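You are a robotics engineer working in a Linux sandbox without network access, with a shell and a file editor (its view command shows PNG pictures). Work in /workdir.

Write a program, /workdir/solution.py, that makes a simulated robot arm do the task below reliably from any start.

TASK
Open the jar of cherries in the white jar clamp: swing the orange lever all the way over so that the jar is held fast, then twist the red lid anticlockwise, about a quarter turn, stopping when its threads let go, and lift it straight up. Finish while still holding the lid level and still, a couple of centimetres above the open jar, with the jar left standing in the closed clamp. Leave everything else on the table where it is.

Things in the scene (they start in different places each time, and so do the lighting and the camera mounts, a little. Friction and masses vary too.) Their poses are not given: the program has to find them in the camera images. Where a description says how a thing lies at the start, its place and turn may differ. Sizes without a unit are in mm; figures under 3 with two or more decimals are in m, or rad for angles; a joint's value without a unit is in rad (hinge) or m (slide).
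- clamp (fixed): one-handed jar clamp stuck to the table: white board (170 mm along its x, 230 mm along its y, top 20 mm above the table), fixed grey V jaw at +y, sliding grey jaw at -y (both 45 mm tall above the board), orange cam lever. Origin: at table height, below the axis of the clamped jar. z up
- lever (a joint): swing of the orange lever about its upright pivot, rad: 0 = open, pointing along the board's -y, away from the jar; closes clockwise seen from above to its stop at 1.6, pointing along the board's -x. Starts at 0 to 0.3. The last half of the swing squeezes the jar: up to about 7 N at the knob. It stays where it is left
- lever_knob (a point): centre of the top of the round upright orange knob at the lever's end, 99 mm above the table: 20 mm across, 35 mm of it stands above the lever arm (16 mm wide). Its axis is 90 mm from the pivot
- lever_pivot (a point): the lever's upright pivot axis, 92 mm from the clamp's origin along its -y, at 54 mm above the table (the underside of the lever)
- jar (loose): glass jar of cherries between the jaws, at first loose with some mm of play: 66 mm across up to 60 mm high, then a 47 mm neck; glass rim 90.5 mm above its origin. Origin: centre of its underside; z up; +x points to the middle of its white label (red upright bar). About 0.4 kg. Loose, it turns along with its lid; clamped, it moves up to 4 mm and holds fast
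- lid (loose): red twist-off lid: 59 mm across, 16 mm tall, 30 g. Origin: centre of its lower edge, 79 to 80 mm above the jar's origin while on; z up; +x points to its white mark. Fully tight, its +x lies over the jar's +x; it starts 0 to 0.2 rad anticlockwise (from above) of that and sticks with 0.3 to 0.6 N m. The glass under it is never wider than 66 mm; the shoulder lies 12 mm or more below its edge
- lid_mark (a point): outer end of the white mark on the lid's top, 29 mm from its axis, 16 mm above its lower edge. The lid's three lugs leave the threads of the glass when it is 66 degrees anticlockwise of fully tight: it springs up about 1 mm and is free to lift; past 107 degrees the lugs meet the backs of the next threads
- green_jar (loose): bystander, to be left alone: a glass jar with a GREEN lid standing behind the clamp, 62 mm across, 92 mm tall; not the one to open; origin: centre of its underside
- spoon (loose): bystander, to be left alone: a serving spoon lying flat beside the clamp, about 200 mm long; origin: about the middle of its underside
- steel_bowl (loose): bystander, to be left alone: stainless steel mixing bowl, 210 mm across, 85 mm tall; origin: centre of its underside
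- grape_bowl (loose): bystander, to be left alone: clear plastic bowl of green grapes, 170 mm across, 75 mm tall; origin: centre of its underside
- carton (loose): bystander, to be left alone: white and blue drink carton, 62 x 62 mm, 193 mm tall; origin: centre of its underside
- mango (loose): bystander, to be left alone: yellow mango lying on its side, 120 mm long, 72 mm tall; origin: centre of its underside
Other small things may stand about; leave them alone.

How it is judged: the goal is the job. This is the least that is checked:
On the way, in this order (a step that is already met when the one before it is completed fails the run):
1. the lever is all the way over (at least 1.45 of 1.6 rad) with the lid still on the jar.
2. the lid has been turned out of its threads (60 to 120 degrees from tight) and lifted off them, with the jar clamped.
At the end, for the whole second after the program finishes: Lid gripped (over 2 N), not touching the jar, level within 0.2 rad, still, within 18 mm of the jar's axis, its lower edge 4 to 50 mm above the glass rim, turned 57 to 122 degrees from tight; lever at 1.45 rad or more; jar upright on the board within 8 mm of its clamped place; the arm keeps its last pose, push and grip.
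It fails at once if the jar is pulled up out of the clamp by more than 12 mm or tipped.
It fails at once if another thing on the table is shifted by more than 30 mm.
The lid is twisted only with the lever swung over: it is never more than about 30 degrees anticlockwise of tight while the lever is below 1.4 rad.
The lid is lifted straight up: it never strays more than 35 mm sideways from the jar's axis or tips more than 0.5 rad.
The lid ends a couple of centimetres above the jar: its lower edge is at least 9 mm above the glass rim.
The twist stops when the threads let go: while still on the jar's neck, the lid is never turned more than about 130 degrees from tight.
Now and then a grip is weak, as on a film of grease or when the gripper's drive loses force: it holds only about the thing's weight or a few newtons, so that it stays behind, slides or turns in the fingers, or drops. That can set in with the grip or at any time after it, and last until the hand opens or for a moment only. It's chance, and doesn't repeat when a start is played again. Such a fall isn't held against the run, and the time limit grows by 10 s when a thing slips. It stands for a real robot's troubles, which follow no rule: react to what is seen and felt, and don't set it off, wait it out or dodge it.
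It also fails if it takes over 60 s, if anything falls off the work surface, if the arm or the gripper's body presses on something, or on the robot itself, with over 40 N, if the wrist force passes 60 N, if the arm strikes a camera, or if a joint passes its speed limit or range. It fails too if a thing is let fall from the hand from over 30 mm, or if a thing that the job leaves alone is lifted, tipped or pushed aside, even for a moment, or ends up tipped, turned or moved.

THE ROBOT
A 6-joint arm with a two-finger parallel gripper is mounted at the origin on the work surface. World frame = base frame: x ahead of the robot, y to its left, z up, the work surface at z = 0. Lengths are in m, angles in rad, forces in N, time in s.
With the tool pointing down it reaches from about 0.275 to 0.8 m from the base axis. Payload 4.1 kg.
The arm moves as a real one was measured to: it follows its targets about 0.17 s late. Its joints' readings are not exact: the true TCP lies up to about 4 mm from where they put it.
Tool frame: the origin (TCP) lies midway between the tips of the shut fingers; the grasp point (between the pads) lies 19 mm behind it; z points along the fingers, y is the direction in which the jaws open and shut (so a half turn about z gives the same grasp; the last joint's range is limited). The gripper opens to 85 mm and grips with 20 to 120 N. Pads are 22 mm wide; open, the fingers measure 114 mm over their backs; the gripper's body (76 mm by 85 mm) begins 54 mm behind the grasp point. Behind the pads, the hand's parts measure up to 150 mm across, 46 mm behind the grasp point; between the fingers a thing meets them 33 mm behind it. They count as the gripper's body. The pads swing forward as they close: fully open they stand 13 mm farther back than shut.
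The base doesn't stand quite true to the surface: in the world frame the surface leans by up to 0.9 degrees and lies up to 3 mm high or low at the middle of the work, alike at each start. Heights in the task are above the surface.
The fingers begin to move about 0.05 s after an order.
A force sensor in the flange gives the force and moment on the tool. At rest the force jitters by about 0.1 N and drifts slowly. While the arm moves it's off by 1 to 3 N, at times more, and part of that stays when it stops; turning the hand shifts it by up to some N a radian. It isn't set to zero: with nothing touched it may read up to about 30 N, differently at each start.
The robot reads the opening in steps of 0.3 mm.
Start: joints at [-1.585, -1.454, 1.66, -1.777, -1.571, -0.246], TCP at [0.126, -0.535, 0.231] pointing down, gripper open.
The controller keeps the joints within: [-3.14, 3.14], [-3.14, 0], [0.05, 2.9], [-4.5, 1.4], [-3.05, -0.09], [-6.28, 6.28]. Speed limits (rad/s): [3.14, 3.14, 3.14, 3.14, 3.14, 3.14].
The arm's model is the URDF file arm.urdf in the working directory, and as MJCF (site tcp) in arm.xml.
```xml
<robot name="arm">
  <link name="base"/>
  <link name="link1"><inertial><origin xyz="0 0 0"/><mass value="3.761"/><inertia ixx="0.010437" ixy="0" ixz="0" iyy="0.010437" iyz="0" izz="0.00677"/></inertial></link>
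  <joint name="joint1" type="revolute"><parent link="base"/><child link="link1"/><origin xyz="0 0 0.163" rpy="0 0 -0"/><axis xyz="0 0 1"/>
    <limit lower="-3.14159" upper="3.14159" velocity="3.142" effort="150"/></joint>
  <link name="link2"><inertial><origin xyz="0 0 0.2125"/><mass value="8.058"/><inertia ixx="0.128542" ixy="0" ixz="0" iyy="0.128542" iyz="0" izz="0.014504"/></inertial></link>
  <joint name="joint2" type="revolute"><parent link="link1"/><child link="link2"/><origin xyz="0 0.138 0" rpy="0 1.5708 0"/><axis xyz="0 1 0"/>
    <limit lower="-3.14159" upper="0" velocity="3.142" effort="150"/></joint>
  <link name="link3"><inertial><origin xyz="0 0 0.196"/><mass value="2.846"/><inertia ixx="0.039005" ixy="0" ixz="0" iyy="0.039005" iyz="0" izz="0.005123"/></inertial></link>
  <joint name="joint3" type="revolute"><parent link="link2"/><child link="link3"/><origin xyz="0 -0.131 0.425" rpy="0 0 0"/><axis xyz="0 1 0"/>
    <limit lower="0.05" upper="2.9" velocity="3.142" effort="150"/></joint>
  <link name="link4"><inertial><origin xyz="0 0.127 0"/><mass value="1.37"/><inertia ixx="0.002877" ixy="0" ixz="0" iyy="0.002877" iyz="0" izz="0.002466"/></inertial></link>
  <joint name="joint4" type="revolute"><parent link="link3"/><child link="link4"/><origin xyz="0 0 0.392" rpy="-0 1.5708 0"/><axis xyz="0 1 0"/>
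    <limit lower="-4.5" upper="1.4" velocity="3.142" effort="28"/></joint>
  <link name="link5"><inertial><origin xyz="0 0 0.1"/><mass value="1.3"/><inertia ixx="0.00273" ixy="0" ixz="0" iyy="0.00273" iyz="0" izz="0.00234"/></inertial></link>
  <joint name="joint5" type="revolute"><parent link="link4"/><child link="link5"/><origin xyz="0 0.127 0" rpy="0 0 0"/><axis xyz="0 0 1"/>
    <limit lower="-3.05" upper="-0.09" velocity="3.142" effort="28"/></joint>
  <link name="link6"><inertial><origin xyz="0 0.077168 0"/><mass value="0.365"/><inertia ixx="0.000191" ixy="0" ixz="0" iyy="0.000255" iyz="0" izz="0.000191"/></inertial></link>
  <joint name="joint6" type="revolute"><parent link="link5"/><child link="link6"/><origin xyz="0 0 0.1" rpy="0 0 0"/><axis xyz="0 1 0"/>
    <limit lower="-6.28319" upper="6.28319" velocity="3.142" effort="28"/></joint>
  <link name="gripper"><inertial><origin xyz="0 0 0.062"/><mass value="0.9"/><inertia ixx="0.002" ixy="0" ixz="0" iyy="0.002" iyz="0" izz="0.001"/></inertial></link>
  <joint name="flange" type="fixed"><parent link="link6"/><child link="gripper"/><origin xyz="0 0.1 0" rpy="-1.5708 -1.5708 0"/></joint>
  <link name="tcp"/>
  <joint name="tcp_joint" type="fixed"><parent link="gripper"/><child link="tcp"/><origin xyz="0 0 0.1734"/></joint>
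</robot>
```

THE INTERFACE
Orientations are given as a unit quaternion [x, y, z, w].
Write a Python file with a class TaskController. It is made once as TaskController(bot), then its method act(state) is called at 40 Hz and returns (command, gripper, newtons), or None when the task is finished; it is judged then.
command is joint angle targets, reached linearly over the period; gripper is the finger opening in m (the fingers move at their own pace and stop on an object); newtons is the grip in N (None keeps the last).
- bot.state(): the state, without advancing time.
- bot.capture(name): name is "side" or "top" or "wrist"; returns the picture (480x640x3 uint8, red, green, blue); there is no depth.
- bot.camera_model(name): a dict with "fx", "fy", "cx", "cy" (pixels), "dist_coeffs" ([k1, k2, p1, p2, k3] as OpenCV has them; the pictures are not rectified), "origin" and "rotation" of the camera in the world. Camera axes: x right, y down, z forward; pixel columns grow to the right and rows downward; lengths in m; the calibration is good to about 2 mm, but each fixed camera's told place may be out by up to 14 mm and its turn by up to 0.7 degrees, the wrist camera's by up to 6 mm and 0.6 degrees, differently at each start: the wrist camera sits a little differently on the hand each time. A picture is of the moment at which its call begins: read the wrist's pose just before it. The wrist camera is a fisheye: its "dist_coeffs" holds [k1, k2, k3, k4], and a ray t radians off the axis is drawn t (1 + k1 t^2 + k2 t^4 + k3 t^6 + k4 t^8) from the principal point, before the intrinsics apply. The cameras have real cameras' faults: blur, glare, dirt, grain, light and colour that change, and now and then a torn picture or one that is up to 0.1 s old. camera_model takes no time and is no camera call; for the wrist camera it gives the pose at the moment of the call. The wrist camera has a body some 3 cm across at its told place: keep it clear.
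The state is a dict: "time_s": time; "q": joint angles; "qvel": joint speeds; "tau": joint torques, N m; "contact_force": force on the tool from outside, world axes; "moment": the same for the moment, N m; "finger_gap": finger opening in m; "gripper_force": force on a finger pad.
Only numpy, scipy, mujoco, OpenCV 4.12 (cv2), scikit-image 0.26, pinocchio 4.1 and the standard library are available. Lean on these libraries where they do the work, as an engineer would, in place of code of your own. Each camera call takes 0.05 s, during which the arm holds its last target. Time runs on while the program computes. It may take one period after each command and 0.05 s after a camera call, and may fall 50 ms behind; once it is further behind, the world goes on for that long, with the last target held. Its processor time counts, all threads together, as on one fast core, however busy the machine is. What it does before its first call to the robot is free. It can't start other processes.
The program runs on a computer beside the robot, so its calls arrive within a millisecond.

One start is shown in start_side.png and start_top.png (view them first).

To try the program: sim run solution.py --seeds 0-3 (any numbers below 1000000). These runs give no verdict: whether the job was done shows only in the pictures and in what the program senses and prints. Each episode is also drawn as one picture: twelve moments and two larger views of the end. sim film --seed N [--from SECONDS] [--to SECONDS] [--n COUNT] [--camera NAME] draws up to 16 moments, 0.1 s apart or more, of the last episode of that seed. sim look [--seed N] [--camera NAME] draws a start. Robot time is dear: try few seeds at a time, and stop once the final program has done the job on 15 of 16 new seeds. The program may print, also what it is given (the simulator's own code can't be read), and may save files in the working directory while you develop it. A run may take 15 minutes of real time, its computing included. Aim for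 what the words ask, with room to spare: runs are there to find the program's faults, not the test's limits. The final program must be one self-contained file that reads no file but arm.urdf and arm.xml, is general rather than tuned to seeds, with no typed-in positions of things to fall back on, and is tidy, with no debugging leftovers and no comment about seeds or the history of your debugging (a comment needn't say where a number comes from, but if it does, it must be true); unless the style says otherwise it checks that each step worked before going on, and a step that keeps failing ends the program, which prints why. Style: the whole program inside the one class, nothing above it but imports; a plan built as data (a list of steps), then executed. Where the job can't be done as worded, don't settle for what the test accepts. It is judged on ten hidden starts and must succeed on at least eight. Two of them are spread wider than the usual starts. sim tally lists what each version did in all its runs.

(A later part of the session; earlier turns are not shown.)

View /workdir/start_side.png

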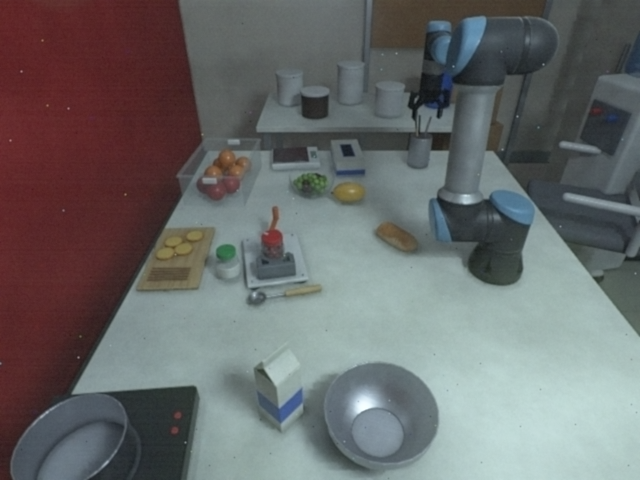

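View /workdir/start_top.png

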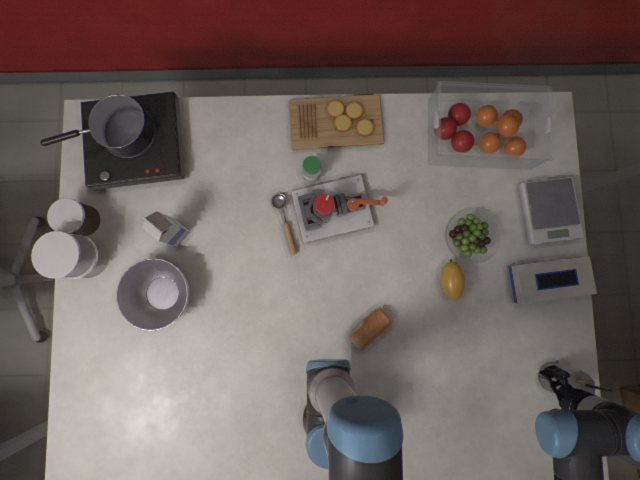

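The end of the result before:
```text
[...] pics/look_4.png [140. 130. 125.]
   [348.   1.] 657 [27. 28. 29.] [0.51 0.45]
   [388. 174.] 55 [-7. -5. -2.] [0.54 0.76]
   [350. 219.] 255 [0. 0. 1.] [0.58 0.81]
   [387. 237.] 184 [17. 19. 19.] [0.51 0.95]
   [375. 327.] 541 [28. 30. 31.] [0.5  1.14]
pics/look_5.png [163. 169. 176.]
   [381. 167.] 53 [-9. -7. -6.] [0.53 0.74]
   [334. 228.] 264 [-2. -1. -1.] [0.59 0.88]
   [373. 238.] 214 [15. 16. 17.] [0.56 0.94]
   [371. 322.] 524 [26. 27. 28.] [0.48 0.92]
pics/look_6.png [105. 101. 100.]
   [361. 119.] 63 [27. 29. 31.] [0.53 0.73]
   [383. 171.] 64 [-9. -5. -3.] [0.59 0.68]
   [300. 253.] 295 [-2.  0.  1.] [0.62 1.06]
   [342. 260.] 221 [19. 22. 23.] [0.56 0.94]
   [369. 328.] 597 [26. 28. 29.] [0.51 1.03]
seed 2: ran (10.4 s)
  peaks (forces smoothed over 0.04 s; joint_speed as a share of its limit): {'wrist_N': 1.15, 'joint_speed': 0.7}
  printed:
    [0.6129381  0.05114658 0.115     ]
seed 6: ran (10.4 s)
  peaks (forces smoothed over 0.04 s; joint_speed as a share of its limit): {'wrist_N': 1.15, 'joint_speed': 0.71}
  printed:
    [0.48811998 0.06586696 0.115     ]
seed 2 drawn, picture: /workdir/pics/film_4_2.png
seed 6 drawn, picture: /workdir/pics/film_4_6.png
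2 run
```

```bash
cd /workdir; python3 -c "
import cv2,numpy as np,pickle,glob
rows=[]
for f in sorted(glob.glob('data/ex1*')):
    P,_=pickle.load(open(f,'rb')); W=[p[3][:,:,::-1] for p in P if p[0]=='wrist']
    rows+=[np.hstack([W[0],W[2]]),np.hstack([W[4],W[6]])]
cv2.imwrite('m.png',np.vstack(rows[:2]));cv2.imwrite('m2.png',np.vstack(rows[2:]))"
```

View /workdir/m.png

View /workdir/m2.png

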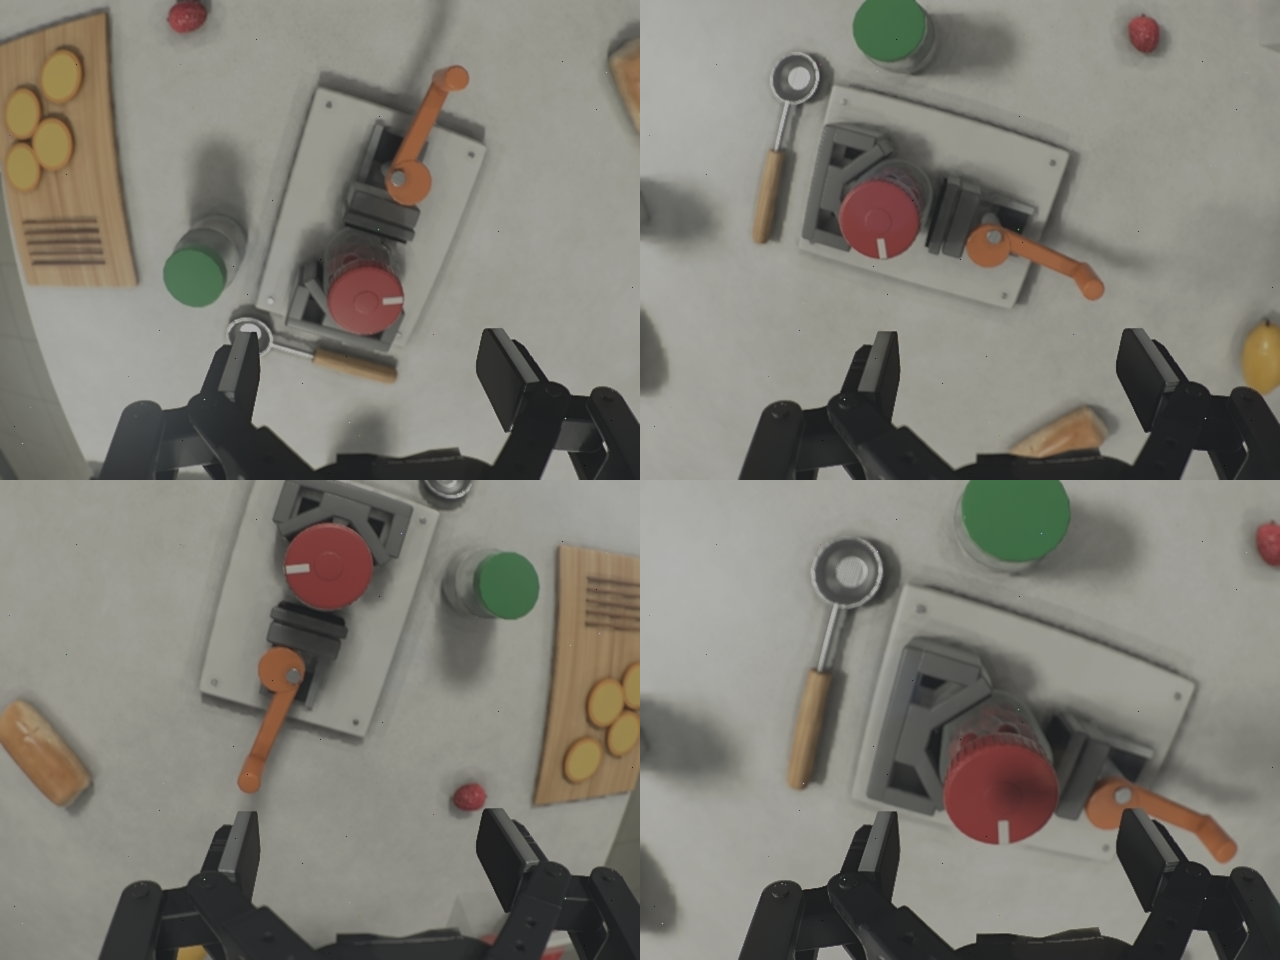

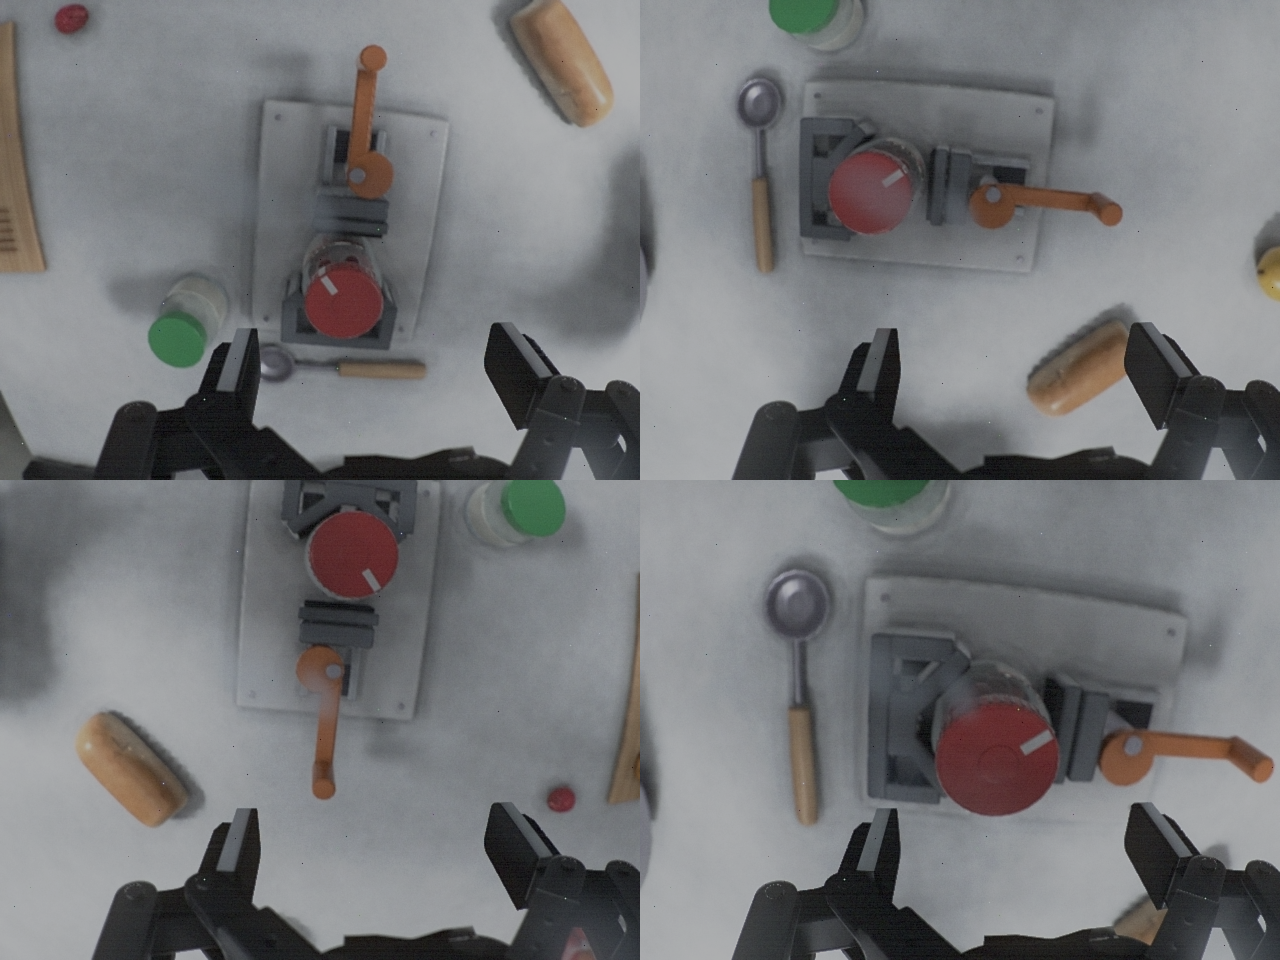

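```bash
cd /workdir; cat > solution.py <<'E'
import cv2
import mujoco
import numpy as np
from scipy.ndimage import map_coordinates, maximum_filter
from scipy.optimize import least_squares
from scipy.spatial.transform import Rotation


class TaskController:
    """Closes the jar clamp, twists the red lid free and holds it above the jar.

    The hand always points down, so its pose is a position and a yaw (the
    bearing of the tool's x axis, the side on which the wrist camera sits).
    Steps are generators that yield once a control period and raise
    StepFailed if their check does not pass.
    """

    class StepFailed(Exception):
        pass

    PERIOD = 0.025
    UP = np.array([0.0, 0.0, 1.0])

    # The things, in m and rad; heights are above the table.
    LID_RADIUS, LID_TOP, LID_HEIGHT = 0.0295, 0.1155, 0.016
    KNOB_RADIUS, KNOB_TOP = 0.010, 0.099
    PIN_RADIUS, PIN_TOP = 0.006, 0.067
    LEVER_LENGTH, LEVER_TOP, LEVER_STOP = 0.090, 0.064, 1.6
    JAR_TO_PIVOT = 0.092

    # The way the job is done.
    OPEN = 0.085
    VIEW_HEIGHT = 0.25
    FORK_GAP = 0.032                # finger opening around the knob
    FORK_DEPTH = 0.024              # TCP below the knob's top
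    GRIP_DEPTH = 0.025              # TCP below the lid's top
    SOFT_GRIP, FIRM_GRIP = 20.0, 90.0
    TWIST = np.radians(79)          # ends between 79 and 91 degrees from tight
    LIFT = 0.032

    def __init__(self, bot):
        cv2.setNumThreads(1)
        self.bot = bot
        self.model = mujoco.MjModel.from_xml_path("arm.xml")
        self.data = mujoco.MjData(self.model)
        self.gap, self.newtons = self.OPEN, self.FIRM_GRIP
        self.mount = np.zeros(6)    # wrist camera's error: shift and turn in its own axes
        self.mark_start = None

        # (step, tries, way out after a failure, step to go on from)
        plan = [
            (self.find_clamp, 4, self.settle, self.find_clamp),
            (self.survey_clamp, 3, self.settle, self.survey_clamp),
            (self.straddle_knob, 3, self.leave_lever, self.straddle_knob),
            (self.swing_lever, 3, self.leave_lever, self.straddle_knob),
            (self.check_lever, 3, self.settle, self.straddle_knob),
            (self.locate_lid, 3, self.settle, self.locate_lid),
            (self.grip_lid, 4, self.leave_lid, self.locate_lid),
            (self.twist_lid, 4, self.leave_lid, self.locate_lid),
            (self.lift_lid, 4, self.leave_lid, self.locate_lid),
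        ]
        self.runner = self.execute(plan)

    def act(self, state):
        self.state = state
        if not next(self.runner, False):
            return None
        return self.q, self.gap, self.newtons

    # ------------------------------------------------------------------ vision

    def take_view(self, camera):
        """A white-balanced picture together with the camera's model and told pose."""
        view = dict(self.bot.camera_model(camera), name=camera)
        image = self.bot.capture(camera).astype(np.float32)
        white = np.median(image[60:320:4, 120:520:4].reshape(-1, 3), axis=0)
        view["image"] = image / np.maximum(white, 1.0)
        return view

    @staticmethod
    def camera_pose(view, mount):
        told = Rotation.from_quat(view["rotation"])
        if view["name"] != "wrist":
            mount = np.zeros(6)
        return (view["origin"] + told.apply(mount[:3]),
                (told * Rotation.from_rotvec(mount[3:])).as_matrix())

    def plan_view(self, view, centre, half, pixel):
        """The picture laid out on the level plane through centre; columns are x, rows y."""
        origin, rotation = self.camera_pose(view, self.mount)
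        corner = centre - half * pixel * np.array([1.0, 1.0, 0.0])
        to_ray = rotation.T @ np.column_stack([[pixel, 0, 0], [0, pixel, 0], corner - origin])
        matrix = np.array([[view["fx"], 0, view["cx"]], [0, view["fy"], view["cy"]], [0, 0, 1]])
        lens = cv2.fisheye if view["name"] == "wrist" else cv2
        maps = lens.initUndistortRectifyMap(matrix, np.asarray(view["dist_coeffs"], float), np.eye(3),
                                            np.linalg.inv(to_ray), (2 * half + 1,) * 2, cv2.CV_32FC1)
        return cv2.remap(view["image"], *maps, cv2.INTER_LINEAR)

    def redness(self, view, centre, half, pixel):
        patch = self.plan_view(view, centre, half, pixel)
        return patch[..., 0] - patch[..., 1]

    @staticmethod
    def heading(angle):
        return np.stack([np.cos(angle), np.sin(angle), np.zeros_like(angle)], axis=-1)

    @staticmethod
    def bearing(vector):
        return np.arctan2(vector[1], vector[0])

    @staticmethod
    def wrap(angle):
        return (angle + np.pi) % (2 * np.pi) - np.pi

    def find_disc(self, view, guess, radius, reach, hole=False):
        """Centre of a red or orange disc (or a grey hole in one) near guess, and its edge contrast.

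        Of an upright cylinder seen aslant only the far half of the top's edge is matched.
        """
        pixel, blur = 0.0005, 0.001
        size, span = int((radius + 3 * blur) / pixel), int(reach / pixel)
        y, x = np.mgrid[-size:size + 1, -size:size + 1] * pixel
        distance = np.hypot(x, y) + 1e-9
        inward = (radius - distance) / blur
        kernel = inward * np.exp(-inward ** 2 / 2) / np.maximum(distance, radius / 2)
        away = guess - self.camera_pose(view, self.mount)[0]
        if hole:
            kernel = -kernel
        else:
            wall = (x * away[0] + y * away[1]) / distance / away[2]
            kernel *= np.clip((0.06 - wall) / 0.06, 0, 1)
        kernel /= np.abs(kernel).sum() / 2
        score = cv2.matchTemplate(self.redness(view, guess, size + span, pixel),
                                  kernel.astype(np.float32), cv2.TM_CCORR)
        _, contrast, _, peak = cv2.minMaxLoc(score)
        return guess + np.append(np.array(peak) - span, 0) * pixel, contrast

    def match_lever(self, view, pivots, bearings):
        """Best of the given lever poses: its index and how clearly an orange bar lies there."""
        pixel, half = 0.002, 105
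        centre = np.append(pivots.mean(axis=0)[:2], self.LEVER_TOP)
        red = cv2.blur(self.redness(view, centre, half, pixel), (3, 3))
        along = np.linspace(0.028, 0.080, 9)[:, None, None] * self.heading(bearings)
        across = 0.017 * self.heading(bearings + np.pi / 2)
        bar, left, right = (
            map_coordinates(red, ((pivots + along + side - centre) / pixel + half).T[1::-1], order=1)
            for side in (0, across, -across))
        hub = map_coordinates(red, ((pivots - centre) / pixel + half).T[1::-1], order=1)
        score = (bar - np.maximum(left, right)).mean(axis=1)
        best = np.argmax(score)
        return best, score[best]
E
cat > dev/v.py <<'E'
import sys; sys.path.insert(0,'.')
import numpy as np,pickle,glob,cv2
from solution import TaskController as T
from scipy.optimize import least_squares
np.set_printoptions(precision=4,suppress=True)
class B:
    def camera_model(s,n): return s.m
    def capture(s,n): return s.im
c=T.__new__(T); c.bot=B(); c.mount=np.zeros(6)
rows=[]
for f,L,yaw in zip(sorted(glob.glob('data/ex1*')),[[.613,.051,.1155],[.488,.066,.1155]],[-0.3,-0.05]):
    P,_=pickle.load(open(f,'rb')); row=[]
    for n,st,m,im in P[2:8:2]:
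        c.bot.m,c.bot.im=m,im; v=c.take_view(n)
        lid,s=c.find_disc(v,np.array(L),.0295,.04)
        u=c.heading(np.array(yaw-np.pi/2))
        pv=lid+u*.092; pv[2]=.067; kn=lid+u*.182; kn[2]=.099
        pin,s2=c.find_disc(v,pv,.006,.016,True); knob,s3=c.find_disc(v,kn,.01,.025)
        print(lid,round(s,2),pin,round(s2,2),knob,round(s3,2),np.linalg.norm((pin-lid)[:2]),np.linalg.norm((pin-knob)[:2]))
        for p,r in [(lid,.0295),(pin,.006),(knob,.01)]:
            px=r*1.5/100 if r>.02 else 0.00025
            a=np.clip(c.plan_view(v,p,100,px)*150,0,255).astype(np.uint8)[:,:,::-1].copy()
            cv2.circle(a,(100,100),int(round(r/px)),(0,255,0),1); row.append(a)
    rows.append(np.hstack(row))
cv2.imwrite('m.png',np.vstack(rows))
E
python3 dev/v.py
```

View /workdir/m.png

```text
[0.596  0.049  0.1155] 0.18 [ 0.5678 -0.0339  0.067 ] 0.16 [ 0.5342 -0.1144  0.099 ] 0.19 0.08755264786418587 0.0872113658656883
[0.598  0.045  0.1155] 0.21 [ 0.5683 -0.0394  0.067 ] 0.16 [ 0.5347 -0.1184  0.099 ] 0.17 0.08946062036486961 0.08582908297363444
[0.6    0.046  0.1155] 0.24 [ 0.5738 -0.0389  0.067 ] 0.15 [ 0.5387 -0.1169  0.099 ] 0.17 0.0888384969479841 0.08551439277601738
[0.4875 0.0675 0.1155] 0.24 [ 0.4759 -0.0209  0.067 ] 0.13 [ 0.4694 -0.1103  0.099 ] 0.22 0.08914273948183483 0.0896234064154108
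[0.4915 0.066  0.1155] 0.23 [ 0.4789 -0.0229  0.067 ] 0.14 [ 0.4729 -0.1108  0.099 ] 0.2 0.089773376863235 0.08809196491145431
[0.492  0.069  0.1155] 0.25 [ 0.4809 -0.0199  0.067 ] 0.11 [ 0.4729 -0.1073  0.099 ] 0.17 0.08957519155831993 0.08775277351436132
```

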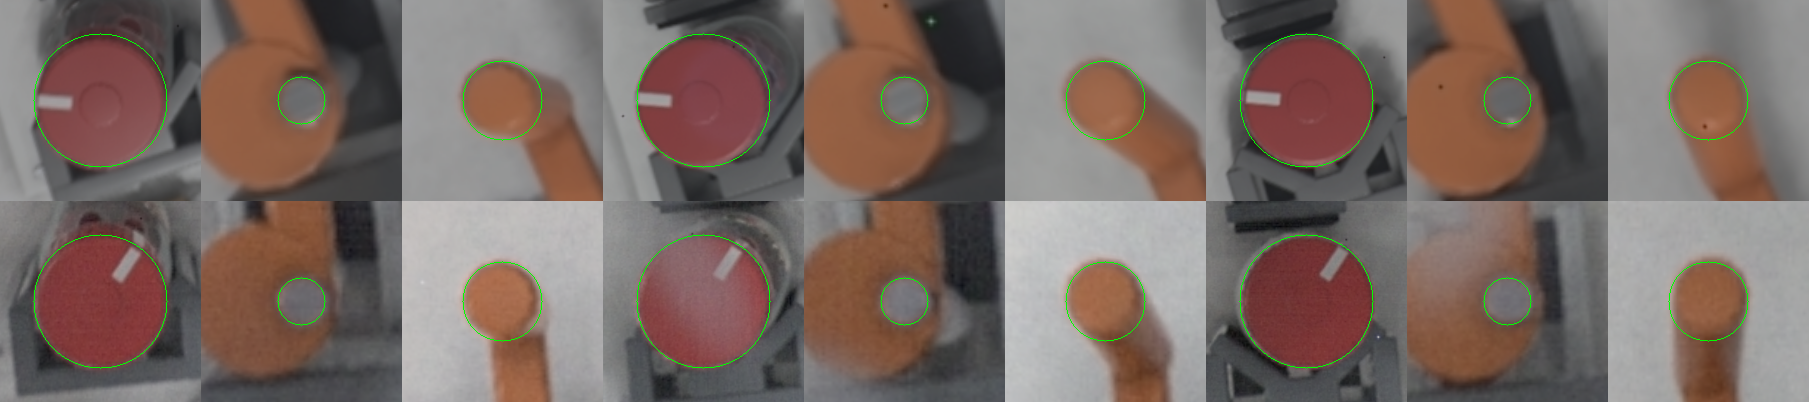

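```bash
cd /workdir; cat > dev/v2.py <<'E'
exec(open('dev/v.py').read().split('rows=[]')[0])
for f,L,yaw in zip(sorted(glob.glob('data/ex1*')),[[.613,.051,.1155],[.488,.066,.1155]],[-0.3,-0.05]):
    P,_=pickle.load(open(f,'rb')); V=[]; c.mount=np.zeros(6)
    for n,st,m,im in P[2:]:
        c.bot.m,c.bot.im=m,im; V.append(c.take_view(n))
    lid,s=c.find_disc(V[2],np.array(L),.0295,.04);u=c.heading(np.array(yaw-np.pi/2))
    pts=np.array([lid,lid+u*.092,lid+u*.18]);H=np.array([.1155,.067,.099]);pts[:,2]=H
    for it in range(3):
        S=[]
        for v in V[:6]:
            o,R=c.camera_pose(v,c.mount)
            for k,r in enumerate([.0295,.006,.01]):
                p,s=c.find_disc(v,pts[k],r,.02,k==1); S.append((v,k,R.T@(p-o)))
        def P3(x): return np.c_[x[:6].reshape(3,2),H+x[6]+[0,x[13],0]]
        def res(x):
            p=P3(x); r=[]
            for v,k,ray in S:
                o,R=c.camera_pose(v,x[7:13]); d=R@ray; r+=list((o+d*(p[k,2]-o[2])/d[2]-p[k])[:2]/.0005)
            return np.r_[r,x[7:10]/.003,x[10:13]/.005,x[6]/.004,x[13]/.02]
        s=least_squares(res,np.r_[pts[:,:2].ravel(),0,c.mount,0],x_scale=1e-3);x=s.x;pts=P3(x);c.mount=x[7:13]
        print(pts.ravel(),x[6:]*1000,np.linalg.norm(np.diff(pts[:,:2],axis=0),axis=1),s.fun[:-8].std()*.5)
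    print('close',c.find_disc(V[6],pts[0],.0295,.01)[0]-pts[0])
E
python3 dev/v2.py
```

```text
[ 0.5985  0.0478  0.1151  0.5716 -0.0363  0.0726  0.5364 -0.1158  0.0986] [-0.3567 -0.8447  0.1335 -0.1672  4.2567 -4.8658 -1.5148  5.9898] [0.0883 0.0869] 0.1636856382511242
[ 0.5987  0.0477  0.1154  0.5716 -0.0362  0.073   0.5365 -0.1157  0.0989] [-0.0819 -1.1889 -0.0987 -0.0844  3.148  -3.7711 -1.0806  6.0577] [0.0882 0.0869] 0.12555555399140927
[ 0.5987  0.0475  0.1154  0.5716 -0.0363  0.0727  0.5364 -0.1157  0.0989] [-0.0605 -0.307  -0.2128 -0.1106  2.9357 -6.1825 -2.0951  5.806 ] [0.088  0.0869] 0.1775295845112875
close [0.0015 0.0025 0.    ]
[ 0.4899  0.0676  0.1167  0.4786 -0.0203  0.0721  0.4715 -0.1083  0.1002] [ 1.1504 -1.7663  1.6264  1.2476  1.0467 -0.6501  0.2276  3.9191] [0.0887 0.0882] 0.25884010030197496
[ 0.4901  0.0674  0.1164  0.4786 -0.0205  0.0724  0.4715 -0.1083  0.0999] [ 0.8719 -1.3751  1.5894  1.0695  0.7244 -1.8417 -0.2699  4.5262] [0.0886 0.0881] 0.25093190599352844
[ 0.4899  0.0677  0.1161  0.4786 -0.0205  0.0721  0.4714 -0.1085  0.0996] [ 0.6408 -1.9745  1.5039  0.9017  0.5898 -0.1184  0.4382  4.4977] [0.0889 0.0883] 0.18996348926701295
close [0.001  0.0005 0.    ]
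```

```bash
cd /workdir; cat > dev/v3.py <<'E'
exec(open('dev/v.py').read().split('rows=[]')[0])
from scipy.ndimage import map_coordinates
for f,L,yaw in zip(sorted(glob.glob('data/ex1*')),[[.613,.051,.1155],[.488,.066,.1155]],[-0.3,-0.05]):
    P,_=pickle.load(open(f,'rb')); V=[]; c.mount=np.zeros(6)
    for n,st,m,im in P[2:]:
        c.bot.m,c.bot.im=m,im; V.append(c.take_view(n))
    for v in V:
        rs=np.arange(.026,.032,.0002)
        sc=[c.find_disc(v,np.array(L),r,.03)[1] for r in rs]
        lid=c.find_disc(v,np.array(L),.0295,.03)[0]
        u=c.heading(np.array(yaw-np.pi/2)); kn=lid+u*.18; kn[2]=.099
        rk=np.arange(.008,.012,.0001)
        sk=[c.find_disc(v,kn,r,.02)[1] for r in rk]
        print(rs[np.argmax(sc)].round(4),rk[np.argmax(sk)].round(4),v['origin']-lid)
E
python3 dev/v3.py
```

```text
0.0286 0.0089 [ 0.0349 -0.1441  0.2774]
0.0286 0.0089 [ 0.0349 -0.144   0.2774]
0.0284 0.009 [ 0.0811 -0.056   0.2774]
0.0284 0.009 [ 0.0811 -0.0559  0.2774]
0.0284 0.009 [-0.005  -0.0087  0.2774]
0.0284 0.009 [-0.005  -0.0087  0.2774]
0.0282 0.009 [0.1001 0.0206 0.1774]
0.029 0.0092 [ 0.0185 -0.1478  0.2774]
0.029 0.0089 [ 0.0186 -0.1478  0.2774]
0.029 0.0092 [ 0.0628 -0.0622  0.2774]
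0.029 0.0092 [ 0.0628 -0.0622  0.2774]
0.029 0.009 [-0.0218 -0.017   0.2774]
0.029 0.009 [-0.0218 -0.017   0.2774]
0.029 0.009 [0.0827 0.0179 0.1774]
```

```bash
cd /workdir; cat > solution.py <<'E'
import cv2
import mujoco
import numpy as np
from scipy.ndimage import gaussian_filter1d, map_coordinates
from scipy.optimize import least_squares
from scipy.spatial.transform import Rotation
from skimage.feature import peak_local_max


class TaskController:
    """Closes the jar clamp, twists the red lid free and holds it above the jar.

    The hand always points down, so its pose is a position and a yaw (the
    bearing of the tool's x axis, the side on which the wrist camera sits).
    Steps are generators that yield once a control period and raise
    StepFailed if their check does not pass.
    """

    class StepFailed(Exception):
        pass

    PERIOD = 0.025
    UP = np.array([0.0, 0.0, 1.0])

    # The things, in m and rad; heights are above the table.
    LID_RADIUS, LID_TOP = 0.0295, 0.1155
    KNOB_RADIUS, KNOB_TOP = 0.010, 0.099
    PIN_RADIUS, PIN_TOP = 0.006, 0.072
    LEVER_LENGTH, LEVER_TOP, LEVER_STOP = 0.090, 0.064, 1.6
    JAR_TO_PIVOT = 0.092

    # The way the job is done.
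    OPEN = 0.085
    VIEW_HIGH, VIEW_LOW = 0.25, 0.19
    FORK_GAP = 0.034                # finger opening around the knob
    FORK_DEPTH = 0.024              # TCP below the knob's top
    GRIP_DEPTH = 0.025              # TCP below the lid's top
    SOFT_GRIP, FIRM_GRIP = 20.0, 90.0
    TWIST = np.radians(79)          # ends between 79 and 91 degrees from tight
    LIFT = 0.032
    MIN_CONTRAST = 0.05             # weakest edge that counts as seen

    def __init__(self, bot):
        cv2.setNumThreads(1)
        self.bot = bot
        self.model = mujoco.MjModel.from_xml_path("arm.xml")
        self.data = mujoco.MjData(self.model)
        self.gap, self.newtons = self.OPEN, self.FIRM_GRIP
        self.mount = np.zeros(6)    # wrist camera's error: shift and turn in its own axes
        self.mark_start = None      # bearing of the lid's mark before any twist

        # (step, tries, way out after a failure, step to go on from)
        plan = [
            (self.find_clamp, 4, self.settle, self.find_clamp),
            (self.survey_clamp, 3, self.settle, self.survey_clamp),
            (self.straddle_knob, 2, self.leave_lever, self.survey_clamp),
            (self.swing_lever, 3, self.leave_lever, self.check_lever),
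            (self.check_lever, 3, self.settle, self.straddle_knob),
            (self.locate_lid, 3, self.settle, self.locate_lid),
            (self.grip_lid, 4, self.leave_lid, self.locate_lid),
            (self.twist_lid, 4, self.leave_lid, self.locate_lid),
            (self.lift_lid, 4, self.leave_lid, self.locate_lid),
        ]
        self.runner = self.execute(plan)

    def act(self, state):
        self.state = state
        try:
            next(self.runner)
        except StopIteration:
            return None
        return self.q, self.gap, self.newtons

    def execute(self, plan):
        self.q = np.array(self.state["q"])
        self.position, rotation = self.forward(self.q)
        self.yaw = self.bearing(rotation[:, 0])
        steps = [entry[0] for entry in plan]
        failures = [0] * len(plan)
        index = 0
        while index < len(plan):
            step, tries, way_out, resume = plan[index]
            try:
                yield from step()
                index += 1
            except self.StepFailed as reason:
                failures[index] += 1
                print(f"{self.state['time_s']:.1f} s: {step.__name__} failed: {reason}")
                yield from way_out()
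                if failures[index] >= tries:
                    print(f"Giving up: {step.__name__} failed {tries} times, last because {reason}.")
                    return
                index = steps.index(resume)
        print("Done: the clamp is closed and the lid is held above the jar.")

    def require(self, condition, reason):
        if not condition:
            raise self.StepFailed(reason)

    # ------------------------------------------------------------------- steps

    def find_clamp(self):
        """Rough places from the top camera: a lid-sized red disc with an orange bar beside it."""
        view = self.take_view("top")
        yield
        pixel, half = 0.003, 280
        centre = self.LID_TOP * self.UP
        y, x = np.mgrid[-15:16, -15:16] * pixel
        disc = np.hypot(x, y) < self.LID_RADIUS
        kernel = (disc / disc.sum() - ~disc / (~disc).sum()).astype(np.float32)
        discs = cv2.filter2D(self.redness(view, centre, half, pixel), -1, kernel)
        sides, swings = (grid.ravel() for grid in np.meshgrid(
            np.radians(np.arange(0, 360, 2.0)), np.arange(-0.05, 0.41, 0.05)))
        candidates = []
        for peak in peak_local_max(discs, min_distance=8, threshold_abs=0.15, num_peaks=20):
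            lid = centre + np.append(peak[::-1] - half, 0) * pixel
            pivots = lid + self.JAR_TO_PIVOT * self.heading(sides)
            best, bar = self.match_lever(view, pivots, sides - swings)
            candidates.append((bar * discs[tuple(peak)], bar, lid, pivots[best], sides[best] - swings[best]))
        self.require(candidates, "no red lid in the top picture")
        _, bar, self.lid, pivot, lever_bearing = max(candidates, key=lambda c: c[0])
        self.require(bar > 0.1, "no orange lever beside a red lid in the top picture")
        self.pivot = self.at_height(pivot, self.PIN_TOP)
        self.knob = self.at_height(pivot + self.LEVER_LENGTH * self.heading(lever_bearing), self.KNOB_TOP)

    def survey_clamp(self):
        """Wrist pictures at three turns of the hand fix the lid, pivot, knob and camera mount."""
        views = []
        for turn, height in ((-np.pi / 2, self.VIEW_HIGH), (0.0, self.VIEW_LOW), (np.pi / 2, self.VIEW_HIGH)):
            yaw = self.clamp_yaw() + turn
            place = (self.lid + self.knob) / 2 + 0.01 * self.heading(yaw)
            yield from self.move(self.at_height(place, height), yaw, speed=0.6)
            yield from self.settle()
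            views += [self.take_view("wrist") for _ in range(2)]
        for reach in (0.045, 0.006):
            error = self.adjust(self.sight_clamp(views, reach))
        self.require(error < 0.0012, f"the wrist pictures disagree by {error * 1000:.1f} mm")
        self.require(abs(self.span(self.knob, self.pivot) - self.LEVER_LENGTH) < 0.005
                     and abs(self.span(self.lid, self.pivot) - self.JAR_TO_PIVOT) < 0.009,
                     "what was seen does not have the clamp's shape")

    def straddle_knob(self):
        """Lowers the fingers on either side of the knob, opening along its path."""
        self.gap, self.newtons = self.FORK_GAP, self.FIRM_GRIP
        above, yaw = self.lever_pose(self.lever_angle())
        yield from self.move(self.at_height(above, self.lid[2] + 0.03), yaw)
        yield from self.move(self.at_height(above, self.knob[2] + 0.008), yaw)
        yield from self.settle()
        yield from self.move(above, yaw, speed=0.05, limit=12.0)
        yield from self.settle(tare=False)
        self.require(np.linalg.norm(self.force()) < 10.0, "a finger landed on the knob")

    def swing_lever(self):
        """Pushes the knob round with one pad, creeping at the end until the stop is felt."""
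        lead = (self.FORK_GAP / 2 - self.KNOB_RADIUS) / self.LEVER_LENGTH
        angle, near_stop = self.lever_angle(), self.LEVER_STOP + lead - 0.13
        if angle < near_stop:
            for share in self.profile(0.5 + (near_stop - angle) / 0.6):
                self.command(*self.lever_pose(angle + share * (near_stop - angle)))
                yield
                self.require(np.linalg.norm(self.force()) < 25.0, "the lever jammed on the way")
            angle = near_stop
        while self.force() @ self.heading(self.yaw - np.pi / 2) < 16.0:
            self.require(angle < near_stop + 0.3, "the lever's stop was not felt")
            angle += 0.08 * self.PERIOD
            self.command(*self.lever_pose(angle))
            yield
        yield from self.move(*self.lever_pose(angle - lead))
        yield from self.leave_lever()

    def check_lever(self):
        yield from self.look_at_jar()
        view = self.take_view("wrist")
        bearings = self.clamp_yaw() - np.pi / 2 - np.arange(-0.1, 1.8, 0.02)
        best, _ = self.match_lever(view, np.tile(self.pivot, (len(bearings), 1)), bearings)
        guess = self.at_height(self.pivot + self.LEVER_LENGTH * self.heading(bearings[best]), self.knob[2])
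        self.knob = self.sight_disc(guess, self.KNOB_RADIUS, 0.012, "knob")
        self.lid = self.sight_disc(self.lid, self.LID_RADIUS, 0.012, "lid")
        print(f"{self.state['time_s']:.1f} s: lever seen at {self.lever_angle():.2f} rad")
        self.require(self.lever_angle() > self.LEVER_STOP - 0.08, "the lever is not all the way over")

    def locate_lid(self):
        yield from self.look_at_jar()
        self.lid = self.sight_disc(self.lid, self.LID_RADIUS, 0.012, "lid")
        self.mark = self.sight_mark(self.lid)
        if self.mark_start is None:
            self.mark_start = self.mark

    def grip_lid(self):
        """Closes softly so that the hand can centre itself on the lid, then grips firmly."""
        self.gap = self.OPEN
        yield from self.move(self.lid + 0.002 * self.UP, self.clamp_yaw())
        yield from self.settle()
        yield from self.move(self.lid - self.GRIP_DEPTH * self.UP, self.yaw, speed=0.05, limit=12.0)
        yield from self.settle()
        self.gap = 0.0
        for self.newtons, seconds in ((self.SOFT_GRIP, 0.9), (self.FIRM_GRIP, 0.5)):
            for _ in self.profile(seconds):
                self.comply(self.yaw)
                yield
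        self.require_grip()

    def twist_lid(self):
        """Turns the hand by what the lid still lacks, and checks by its mark that it came along."""
        start, rest = self.yaw, self.TWIST - self.wrap(self.mark - self.mark_start)
        for share in self.profile(0.5 + abs(rest) / 0.55):
            self.comply(start + share * rest)
            yield
        yield from self.settle(tare=False)
        self.held = self.sight_disc(self.lid, self.LID_RADIUS, 0.012, "lid")
        turned = self.wrap(self.sight_mark(self.held) - self.mark_start)
        print(f"{self.state['time_s']:.1f} s: lid seen turned by {np.degrees(turned):.0f} degrees")
        self.require(abs(turned - self.TWIST) < np.radians(6), "the lid slipped in the fingers")
        self.require_grip()

    def lift_lid(self):
        """Lifts straight up, then watches that the lid keeps its place between the fingers."""
        yield from self.settle()
        yield from self.move(self.position + 0.006 * self.UP, self.yaw, speed=0.015, limit=15.0)
        yield from self.move(self.position + (self.LIFT - 0.006) * self.UP, self.yaw, speed=0.06, limit=15.0)
        expected = self.held + self.LIFT * self.UP
        for _ in range(2):
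            yield from self.settle()
            self.require_grip()
            seen = self.sight_disc(expected, self.LID_RADIUS, 0.012, "lid")
            self.require(self.span(seen, expected) < 0.0025, "the lid shifted in the fingers")
        self.require_grip()

    def require_grip(self):
        state = self.bot.state()
        self.require(abs(state["finger_gap"] - 2 * self.LID_RADIUS) < 0.005, "the lid is not between the fingers")
        self.require(state["gripper_force"] > self.FIRM_GRIP / 3, "the grip is weak")

    def look_at_jar(self):
        place = self.lid - 0.04 * self.heading(self.clamp_yaw())
        yield from self.move(self.at_height(place, self.VIEW_LOW), self.clamp_yaw())
        yield from self.settle()

    def leave_lever(self):
        yield from self.move(self.at_height(self.position, self.lid[2] + 0.025), self.yaw, speed=0.15)
        self.gap = self.OPEN

    def leave_lid(self):
        """Puts the lid back on the jar if it is still in the hand, lets go and rises clear."""
        if abs(self.bot.state()["finger_gap"] - 2 * self.LID_RADIUS) < 0.005:
            yield from self.settle()
            while self.position[2] > self.lid[2] - self.GRIP_DEPTH + 0.001 and self.force()[2] < 4.0:
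                self.command(self.position - 0.02 * self.PERIOD * self.UP, self.yaw)
                yield
            yield from self.settle()
        self.gap = self.OPEN
        for _ in self.profile(0.8):
            yield
        yield from self.move(self.at_height(self.position, self.lid[2] + 0.025), self.yaw, speed=0.15)

    # ---------------------------------------------------------------- geometry

    @staticmethod
    def heading(angle):
        return np.stack([np.cos(angle), np.sin(angle), np.zeros_like(angle)], axis=-1)

    @staticmethod
    def bearing(vector):
        return np.arctan2(vector[1], vector[0])

    @staticmethod
    def wrap(angle):
        return (angle + np.pi) % (2 * np.pi) - np.pi

    @staticmethod
    def at_height(point, height):
        return np.array([point[0], point[1], height])

    @staticmethod
    def span(a, b):
        return np.linalg.norm((a - b)[:2])

    def clamp_yaw(self):
        return self.wrap(self.bearing(self.lid - self.pivot) - np.pi / 2)

    def lever_angle(self):
        return self.wrap(self.bearing(self.pivot - self.lid) - self.bearing(self.knob - self.pivot))

    def lever_pose(self, angle):
        """The hand's pose astride the knob when the lever stands at angle."""
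        yaw = self.clamp_yaw() + np.pi / 2 - angle
        place = self.pivot - self.LEVER_LENGTH * self.heading(yaw)
        return self.at_height(place, self.knob[2] - self.FORK_DEPTH), yaw

    # ------------------------------------------------------------------ motion

    def forward(self, q):
        self.data.qpos[:] = q
        mujoco.mj_kinematics(self.model, self.data)
        site = self.data.site("tcp")
        return site.xpos.copy(), site.xmat.reshape(3, 3).copy()

    def inverse(self, position, yaw, q):
        goal = np.column_stack([self.heading(yaw), self.heading(yaw - np.pi / 2), -self.UP])
        jacobian = np.zeros((6, 6))
        for _ in range(20):
            place, rotation = self.forward(q)
            error = np.append(position - place, Rotation.from_matrix(goal @ rotation.T).as_rotvec())
            if np.abs(error).max() < 1e-6:
                return q
            mujoco.mj_comPos(self.model, self.data)
            mujoco.mj_jacSite(self.model, self.data, jacobian[:3], jacobian[3:], self.model.site("tcp").id)
            q = q + np.linalg.solve(jacobian, error)
        raise self.StepFailed("the place is out of reach")

    def command(self, position, yaw):
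        self.q = self.inverse(position, yaw, self.q)
        self.position, self.yaw = position, yaw

    def profile(self, seconds):
        """Shares of a minimum-jerk move, one for each period."""
        t = np.linspace(0, 1, int(np.ceil(seconds / self.PERIOD)) + 1)[1:]
        return t ** 3 * (10 - 15 * t + 6 * t ** 2)

    def move(self, position, yaw, speed=0.25, limit=np.inf):
        """Straight move at up to speed; stops and fails if the force passes limit."""
        start, shift = self.position, position - self.position
        start_yaw, turn = self.yaw, yaw - self.yaw
        path = [self.q]
        for share in np.linspace(0.1, 1, 10):
            path.append(self.inverse(start + share * shift, start_yaw + share * turn, path[-1]))
        joint_travel = 10 * np.abs(np.diff(path, axis=0)).max()
        seconds = 0.15 + 1.875 * max(np.linalg.norm(shift) / speed, joint_travel / 2.2)
        for share in self.profile(seconds):
            self.command(start + share * shift, start_yaw + share * turn)
            yield
            if np.isfinite(limit) and np.linalg.norm(self.force()) > limit:
                self.command(self.forward(self.state["q"])[0], self.yaw)
                raise self.StepFailed("the hand met unexpected resistance")

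    def settle(self, tare=True):
        """Waits for the arm to catch up with its target, and zeroes the force reading."""
        readings = []
        for _ in range(15):
            yield
            readings.append(self.state["contact_force"])
        if tare:
            self.zero = np.mean(readings[-4:], axis=0)

    def force(self):
        return self.state["contact_force"] - self.zero

    def comply(self, yaw):
        """Turns to yaw while giving way to any force beyond the sensor's uncertainty."""
        force = self.force()
        excess = force - np.clip(force, -3.0, 3.0)
        self.command(self.position + np.clip(0.00015 * excess, -0.005, 0.005) * self.PERIOD, yaw)

    # ------------------------------------------------------------------ vision

    def take_view(self, camera):
        """A white-balanced picture together with the camera's model and told pose."""
        view = dict(self.bot.camera_model(camera), name=camera)
        image = self.bot.capture(camera).astype(np.float32)
        white = np.median(image[40:330:4, 100:540:4].reshape(-1, 3), axis=0)
        view["image"] = image / np.maximum(white, 1.0)
        return view

    @staticmethod
    def camera_pose(view, mount):
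        told = Rotation.from_quat(view["rotation"])
        if view["name"] != "wrist":
            return view["origin"], told.as_matrix()
        return view["origin"] + told.apply(mount[:3]), (told * Rotation.from_rotvec(mount[3:])).as_matrix()

    def plan_view(self, view, centre, half, pixel):
        """The picture laid out on the level plane through centre; columns are x, rows y."""
        origin, rotation = self.camera_pose(view, self.mount)
        corner = centre - half * pixel * np.array([1.0, 1.0, 0.0])
        to_ray = rotation.T @ np.column_stack([[pixel, 0, 0], [0, pixel, 0], corner - origin])
        matrix = np.array([[view["fx"], 0, view["cx"]], [0, view["fy"], view["cy"]], [0, 0, 1]])
        lens = cv2.fisheye if view["name"] == "wrist" else cv2
        maps = lens.initUndistortRectifyMap(matrix, np.asarray(view["dist_coeffs"], float), np.eye(3),
                                            np.linalg.inv(to_ray), (2 * half + 1,) * 2, cv2.CV_32FC1)
        return cv2.remap(view["image"], *maps, cv2.INTER_LINEAR)

    def redness(self, view, centre, half, pixel):
        patch = self.plan_view(view, centre, half, pixel)
        return patch[..., 0] - patch[..., 1]

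    def match_lever(self, view, pivots, bearings):
        """Best of the given lever poses: its index and how clearly an orange bar lies there."""
        pixel, half = 0.002, 105
        centre = self.at_height(pivots.mean(axis=0), self.LEVER_TOP)
        red = cv2.blur(self.redness(view, centre, half, pixel), (3, 3))

        def sample(points):
            return map_coordinates(red, ((points - centre) / pixel + half).T[1::-1], order=1)

        along = pivots + np.linspace(0.026, 0.090, 8)[:, None, None] * self.heading(bearings)
        across = 0.018 * self.heading(bearings + np.pi / 2)
        bar = sample(along) - np.maximum(sample(along + across), sample(along - across))
        score = np.sort(bar, axis=1)[:, 1:-1].mean(axis=1)
        return np.argmax(score), score.max()

    def match_disc(self, view, guess, radius, reach, hole=False):
        """Centre of a red or orange disc (or a grey hole in one) near guess, and its edge contrast.

        Of an upright cylinder seen aslant only the far half of the top's edge is matched.
        """
        pixel, blur, inset = 0.0005, 0.001, 0.0006      # colour edges show a little inside the true ones
        size, span = int((radius + 3 * blur) / pixel), int(reach / pixel)
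        y, x = np.mgrid[-size:size + 1, -size:size + 1] * pixel
        distance = np.maximum(np.hypot(x, y), radius / 4)
        inward = (radius - (0 if hole else inset) - distance) / blur
        kernel = inward * np.exp(-inward ** 2 / 2) / distance
        if hole:
            kernel = -kernel
        else:
            away = guess - self.camera_pose(view, self.mount)[0]
            wall = (x * away[0] + y * away[1]) / distance / away[2]
            kernel *= np.clip(1 - wall / 0.06, 0, 1)
        kernel /= np.abs(kernel).sum() / 2
        score = cv2.matchTemplate(self.redness(view, guess, size + span, pixel),
                                  kernel.astype(np.float32), cv2.TM_CCORR)
        _, contrast, _, peak = cv2.minMaxLoc(score)
        return guess + np.append(np.array(peak) - span, 0) * pixel, contrast

    def sight_clamp(self, views, reach):
        """Rays to the lid (0), pivot pin (1) and knob (2) in each view, in camera axes."""
        sightings = []
        for view in views:
            origin, rotation = self.camera_pose(view, self.mount)
            lid = self.match_disc(view, self.lid, self.LID_RADIUS, reach)
            offset, near = lid[0] - self.lid, min(reach, 0.022)
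            pin = self.match_disc(view, self.pivot + offset, self.PIN_RADIUS, near, hole=True)
            knob = self.match_disc(view, self.knob + offset, self.KNOB_RADIUS, near)
            sightings += [(view, thing, rotation.T @ (point - origin))
                          for thing, (point, contrast) in enumerate((lid, pin, knob))
                          if contrast > self.MIN_CONTRAST]
        counts = np.bincount([thing for _, thing, _ in sightings], minlength=3)
        self.require(counts.min() >= 3, "the lid, pivot or knob is hidden from the wrist camera")
        return sightings

    def adjust(self, sightings):
        """Fits the three points, the table's height and the camera mount; returns the typical miss."""
        heights = np.array([self.LID_TOP, self.PIN_TOP, self.KNOB_TOP])
        things = np.array([thing for _, thing, _ in sightings])
        rays = np.array([ray for _, _, ray in sightings])
        told = Rotation.from_quat([view["rotation"] for view, _, _ in sightings])
        told_origins = np.array([view["origin"] for view, _, _ in sightings])

        def points(x):
            return np.column_stack([x[:6].reshape(3, 2), heights + x[6]])

        def misses(x):
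            goals, origins = points(x)[things], told_origins + told.apply(x[7:10])
            directions = told.apply(Rotation.from_rotvec(x[10:]).apply(rays))
            hits = origins + directions * ((goals - origins)[:, 2] / directions[:, 2])[:, None]
            return (hits - goals)[:, :2]

        def residuals(x):
            length = self.span(*points(x)[1:]) - self.LEVER_LENGTH
            priors = x[6:] / [0.004, 0.004, 0.004, 0.004, 0.006, 0.006, 0.006]
            return np.concatenate([misses(x).ravel() / 0.0007, priors, [length / 0.0007]])

        start = np.concatenate([self.lid[:2], self.pivot[:2], self.knob[:2], [0.0], self.mount])
        x = least_squares(residuals, start, loss="soft_l1", x_scale=0.001, ftol=1e-5).x
        x = least_squares(residuals, x, loss="cauchy", f_scale=2.0, x_scale=0.001, ftol=1e-5).x
        (self.lid, self.pivot, self.knob), self.mount = points(x), x[7:]
        miss = np.linalg.norm(misses(x), axis=1)
        return max(np.median(miss[things == thing]) for thing in range(3))

    def sight_disc(self, guess, radius, reach, name):
        """A disc's centre on the level of guess, as the median of three wrist pictures."""
        found = [self.match_disc(self.take_view("wrist"), guess, radius, reach) for _ in range(3)]
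        self.require(np.median([contrast for _, contrast in found]) > self.MIN_CONTRAST,
                     f"the {name} is not seen where it should be")
        return np.median([point for point, _ in found], axis=0)

    def sight_mark(self, lid):
        """Bearing of the white mark on the lid, as the median of three wrist pictures."""
        pixel, half = 0.0005, 60
        bearings = np.radians(np.arange(360.0))
        ring = np.linspace(0.017, 0.026, 10)[:, None, None] * self.heading(bearings) / pixel + half
        found = []
        for _ in range(3):
            green = self.plan_view(self.take_view("wrist"), lid, half, pixel)[..., 1]
            pale = np.median(map_coordinates(green, ring.T[1::-1], order=1), axis=1)
            pale = gaussian_filter1d(pale, 4, mode="wrap")
            stripe = pale - np.maximum(np.roll(pale, 16), np.roll(pale, -16))
            if stripe.max() > self.MIN_CONTRAST:
                found.append(bearings[np.argmax(stripe)])
        self.require(len(found) >= 2, "the lid's mark is not seen")
        return found[0] + np.median(self.wrap(np.array(found) - found[0]))
E
cat > dev/tail.py <<'E'

import pickle, time
Base = TaskController
class TaskController(Base):
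    def __init__(s, bot):
        s.log=[]; s.pics=[]; s.cur=''
        np.set_printoptions(precision=4,suppress=True,linewidth=200)
        Base.__init__(s,bot)
    def execute(s, plan):
        W={}
        def wrap(f):
            if f not in W:
                def g():
                    s.cur=f.__name__
                    yield from f()
                    if s.cur in('find_clamp','survey_clamp','locate_lid'): print('%.1f'%s.state['time_s'],s.cur,s.lid,s.pivot,s.knob,'lever %.2f yaw %.2f'%(s.lever_angle(),s.clamp_yaw()),s.mount*1000)
                    if hasattr(s,'after_'+s.cur): yield from getattr(s,'after_'+s.cur)()
                g.__name__=f.__name__; W[f]=g
            return W[f]
        yield from Base.execute(s,[(wrap(a),b,c,wrap(d)) for a,b,c,d in plan])
    def take_view(s,n):
        v=Base.take_view(s,n); s.pics.append((s.state['time_s'],s.cur,dict(v,image=v['image'].astype(np.float16)),s.mount.copy())); return v
    def adjust(s,S):
        e=Base.adjust(s,S); print('  adjust',len(S),'%.2f'%(e*1000)); return e
    def sight_disc(s,g,r,reach,name):
        p=Base.sight_disc(s,g,r,reach,name); print('  ',s.cur,name,(p-g)*1000); return p
    def act(s,st):
        r=Base.act(s,st)
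        s.log.append((s.cur,st,s.position.copy(),s.yaw,getattr(s,'zero',np.zeros(3)).copy(),s.forward(st['q'])[0]))
        if r is None:
            f='data/run_%d.pk'%(time.time()*1000); pickle.dump((s.log,s.pics),open(f,'wb')); print(f)
        return r
E
cat > dev/probe.py <<'E'
    def after_survey_clamp(s):
        s.gap=0.0
        yield from s.move(s.lid+0.03*s.UP,s.yaw)
        yield from s.move(s.lid+0.010*s.UP,s.yaw)
        yield from s.settle()
        while s.force()[2]<2 and s.position[2]>s.lid[2]-0.015:
            s.command(s.position-0.006*s.PERIOD*s.UP,s.yaw); yield
        print('touch lid top at', s.forward(s.state['q'])[0][2], 'est', s.lid[2])
        yield from s.move(s.lid+0.03*s.UP,s.yaw)
E
cat > dev/plot.py <<'E'
import pickle,sys,numpy as np
np.set_printoptions(precision=1,suppress=True,linewidth=200)
log,pics=pickle.load(open(sys.argv[1],'rb')); names=sys.argv[2].split(','); k=int(sys.argv[3])
for i,(cur,st,p,yaw,z,tp) in enumerate(log):
    if cur in names and i%k==0:
        f=st['contact_force']-z; c,s=np.cos(yaw),np.sin(yaw)
        print('%.2f %-8s yaw %.3f'%(st['time_s'],cur[:8],yaw),p*1000,(tp-p)*1000,'F',np.array([f[0]*c+f[1]*s,f[0]*s-f[1]*c,f[2]]),'Mz %.2f gap %.1f g %.1f'%(st['moment'][2],st['finger_gap']*1000,st['gripper_force']))
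E
cat solution.py dev/tail.py dev/probe.py > dev/run.py; sim run dev/run.py --seeds 2
```

```text
seed 2: ran (36.26 s, 0.16 s of it while the program computed)
  peaks (forces smoothed over 0.04 s; joint_speed as a share of its limit): {'wrist_N': 21.39, 'joint_speed': 0.6}
  printed:
    0.1 find_clamp [0.612  0.051  0.1155] [ 0.5836 -0.0365  0.072 ] [ 0.5515 -0.1206  0.099 ] lever 0.05 yaw -0.31 [0. 0. 0. 0. 0. 0.]
      adjust 18 0.32
      adjust 18 0.71
    6.6 survey_clamp [0.5981 0.0497 0.1133] [ 0.5709 -0.0364  0.0698] [ 0.5342 -0.1178  0.0968] lever 0.12 yaw -0.31 [-2.0213 -1.5158 -3.0461  0.1021 -1.4253 -0.1652]
    touch lid top at 0.11127720529344762 est 0.11331737401509367
       check_lever knob [-2.5 -4.5  0. ]
       check_lever lid [-1.  1.  0.]
    22.4 s: lever seen at 1.60 rad
       locate_lid lid [0. 0. 0.]
    23.4 locate_lid [0.5971 0.0507 0.1133] [ 0.5709 -0.0364  0.0698] [ 0.4847 -0.0079  0.0968] lever 1.60 yaw -0.29 [-2.0213 -1.5158 -3.0461  0.1021 -1.4253 -0.1652]
       twist_lid lid [0.  0.5 0. ]
    31.2 s: lid seen turned by 78 degrees
       lift_lid lid [-0.5  0.   0. ]
       lift_lid lid [-0.5  0.   0. ]
    Done: the clamp is closed and the lid is held above the jar.
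    data/run_1799218291024.pk
seed 2 drawn, picture: /workdir/pics/film_5_2.png
1 run
```

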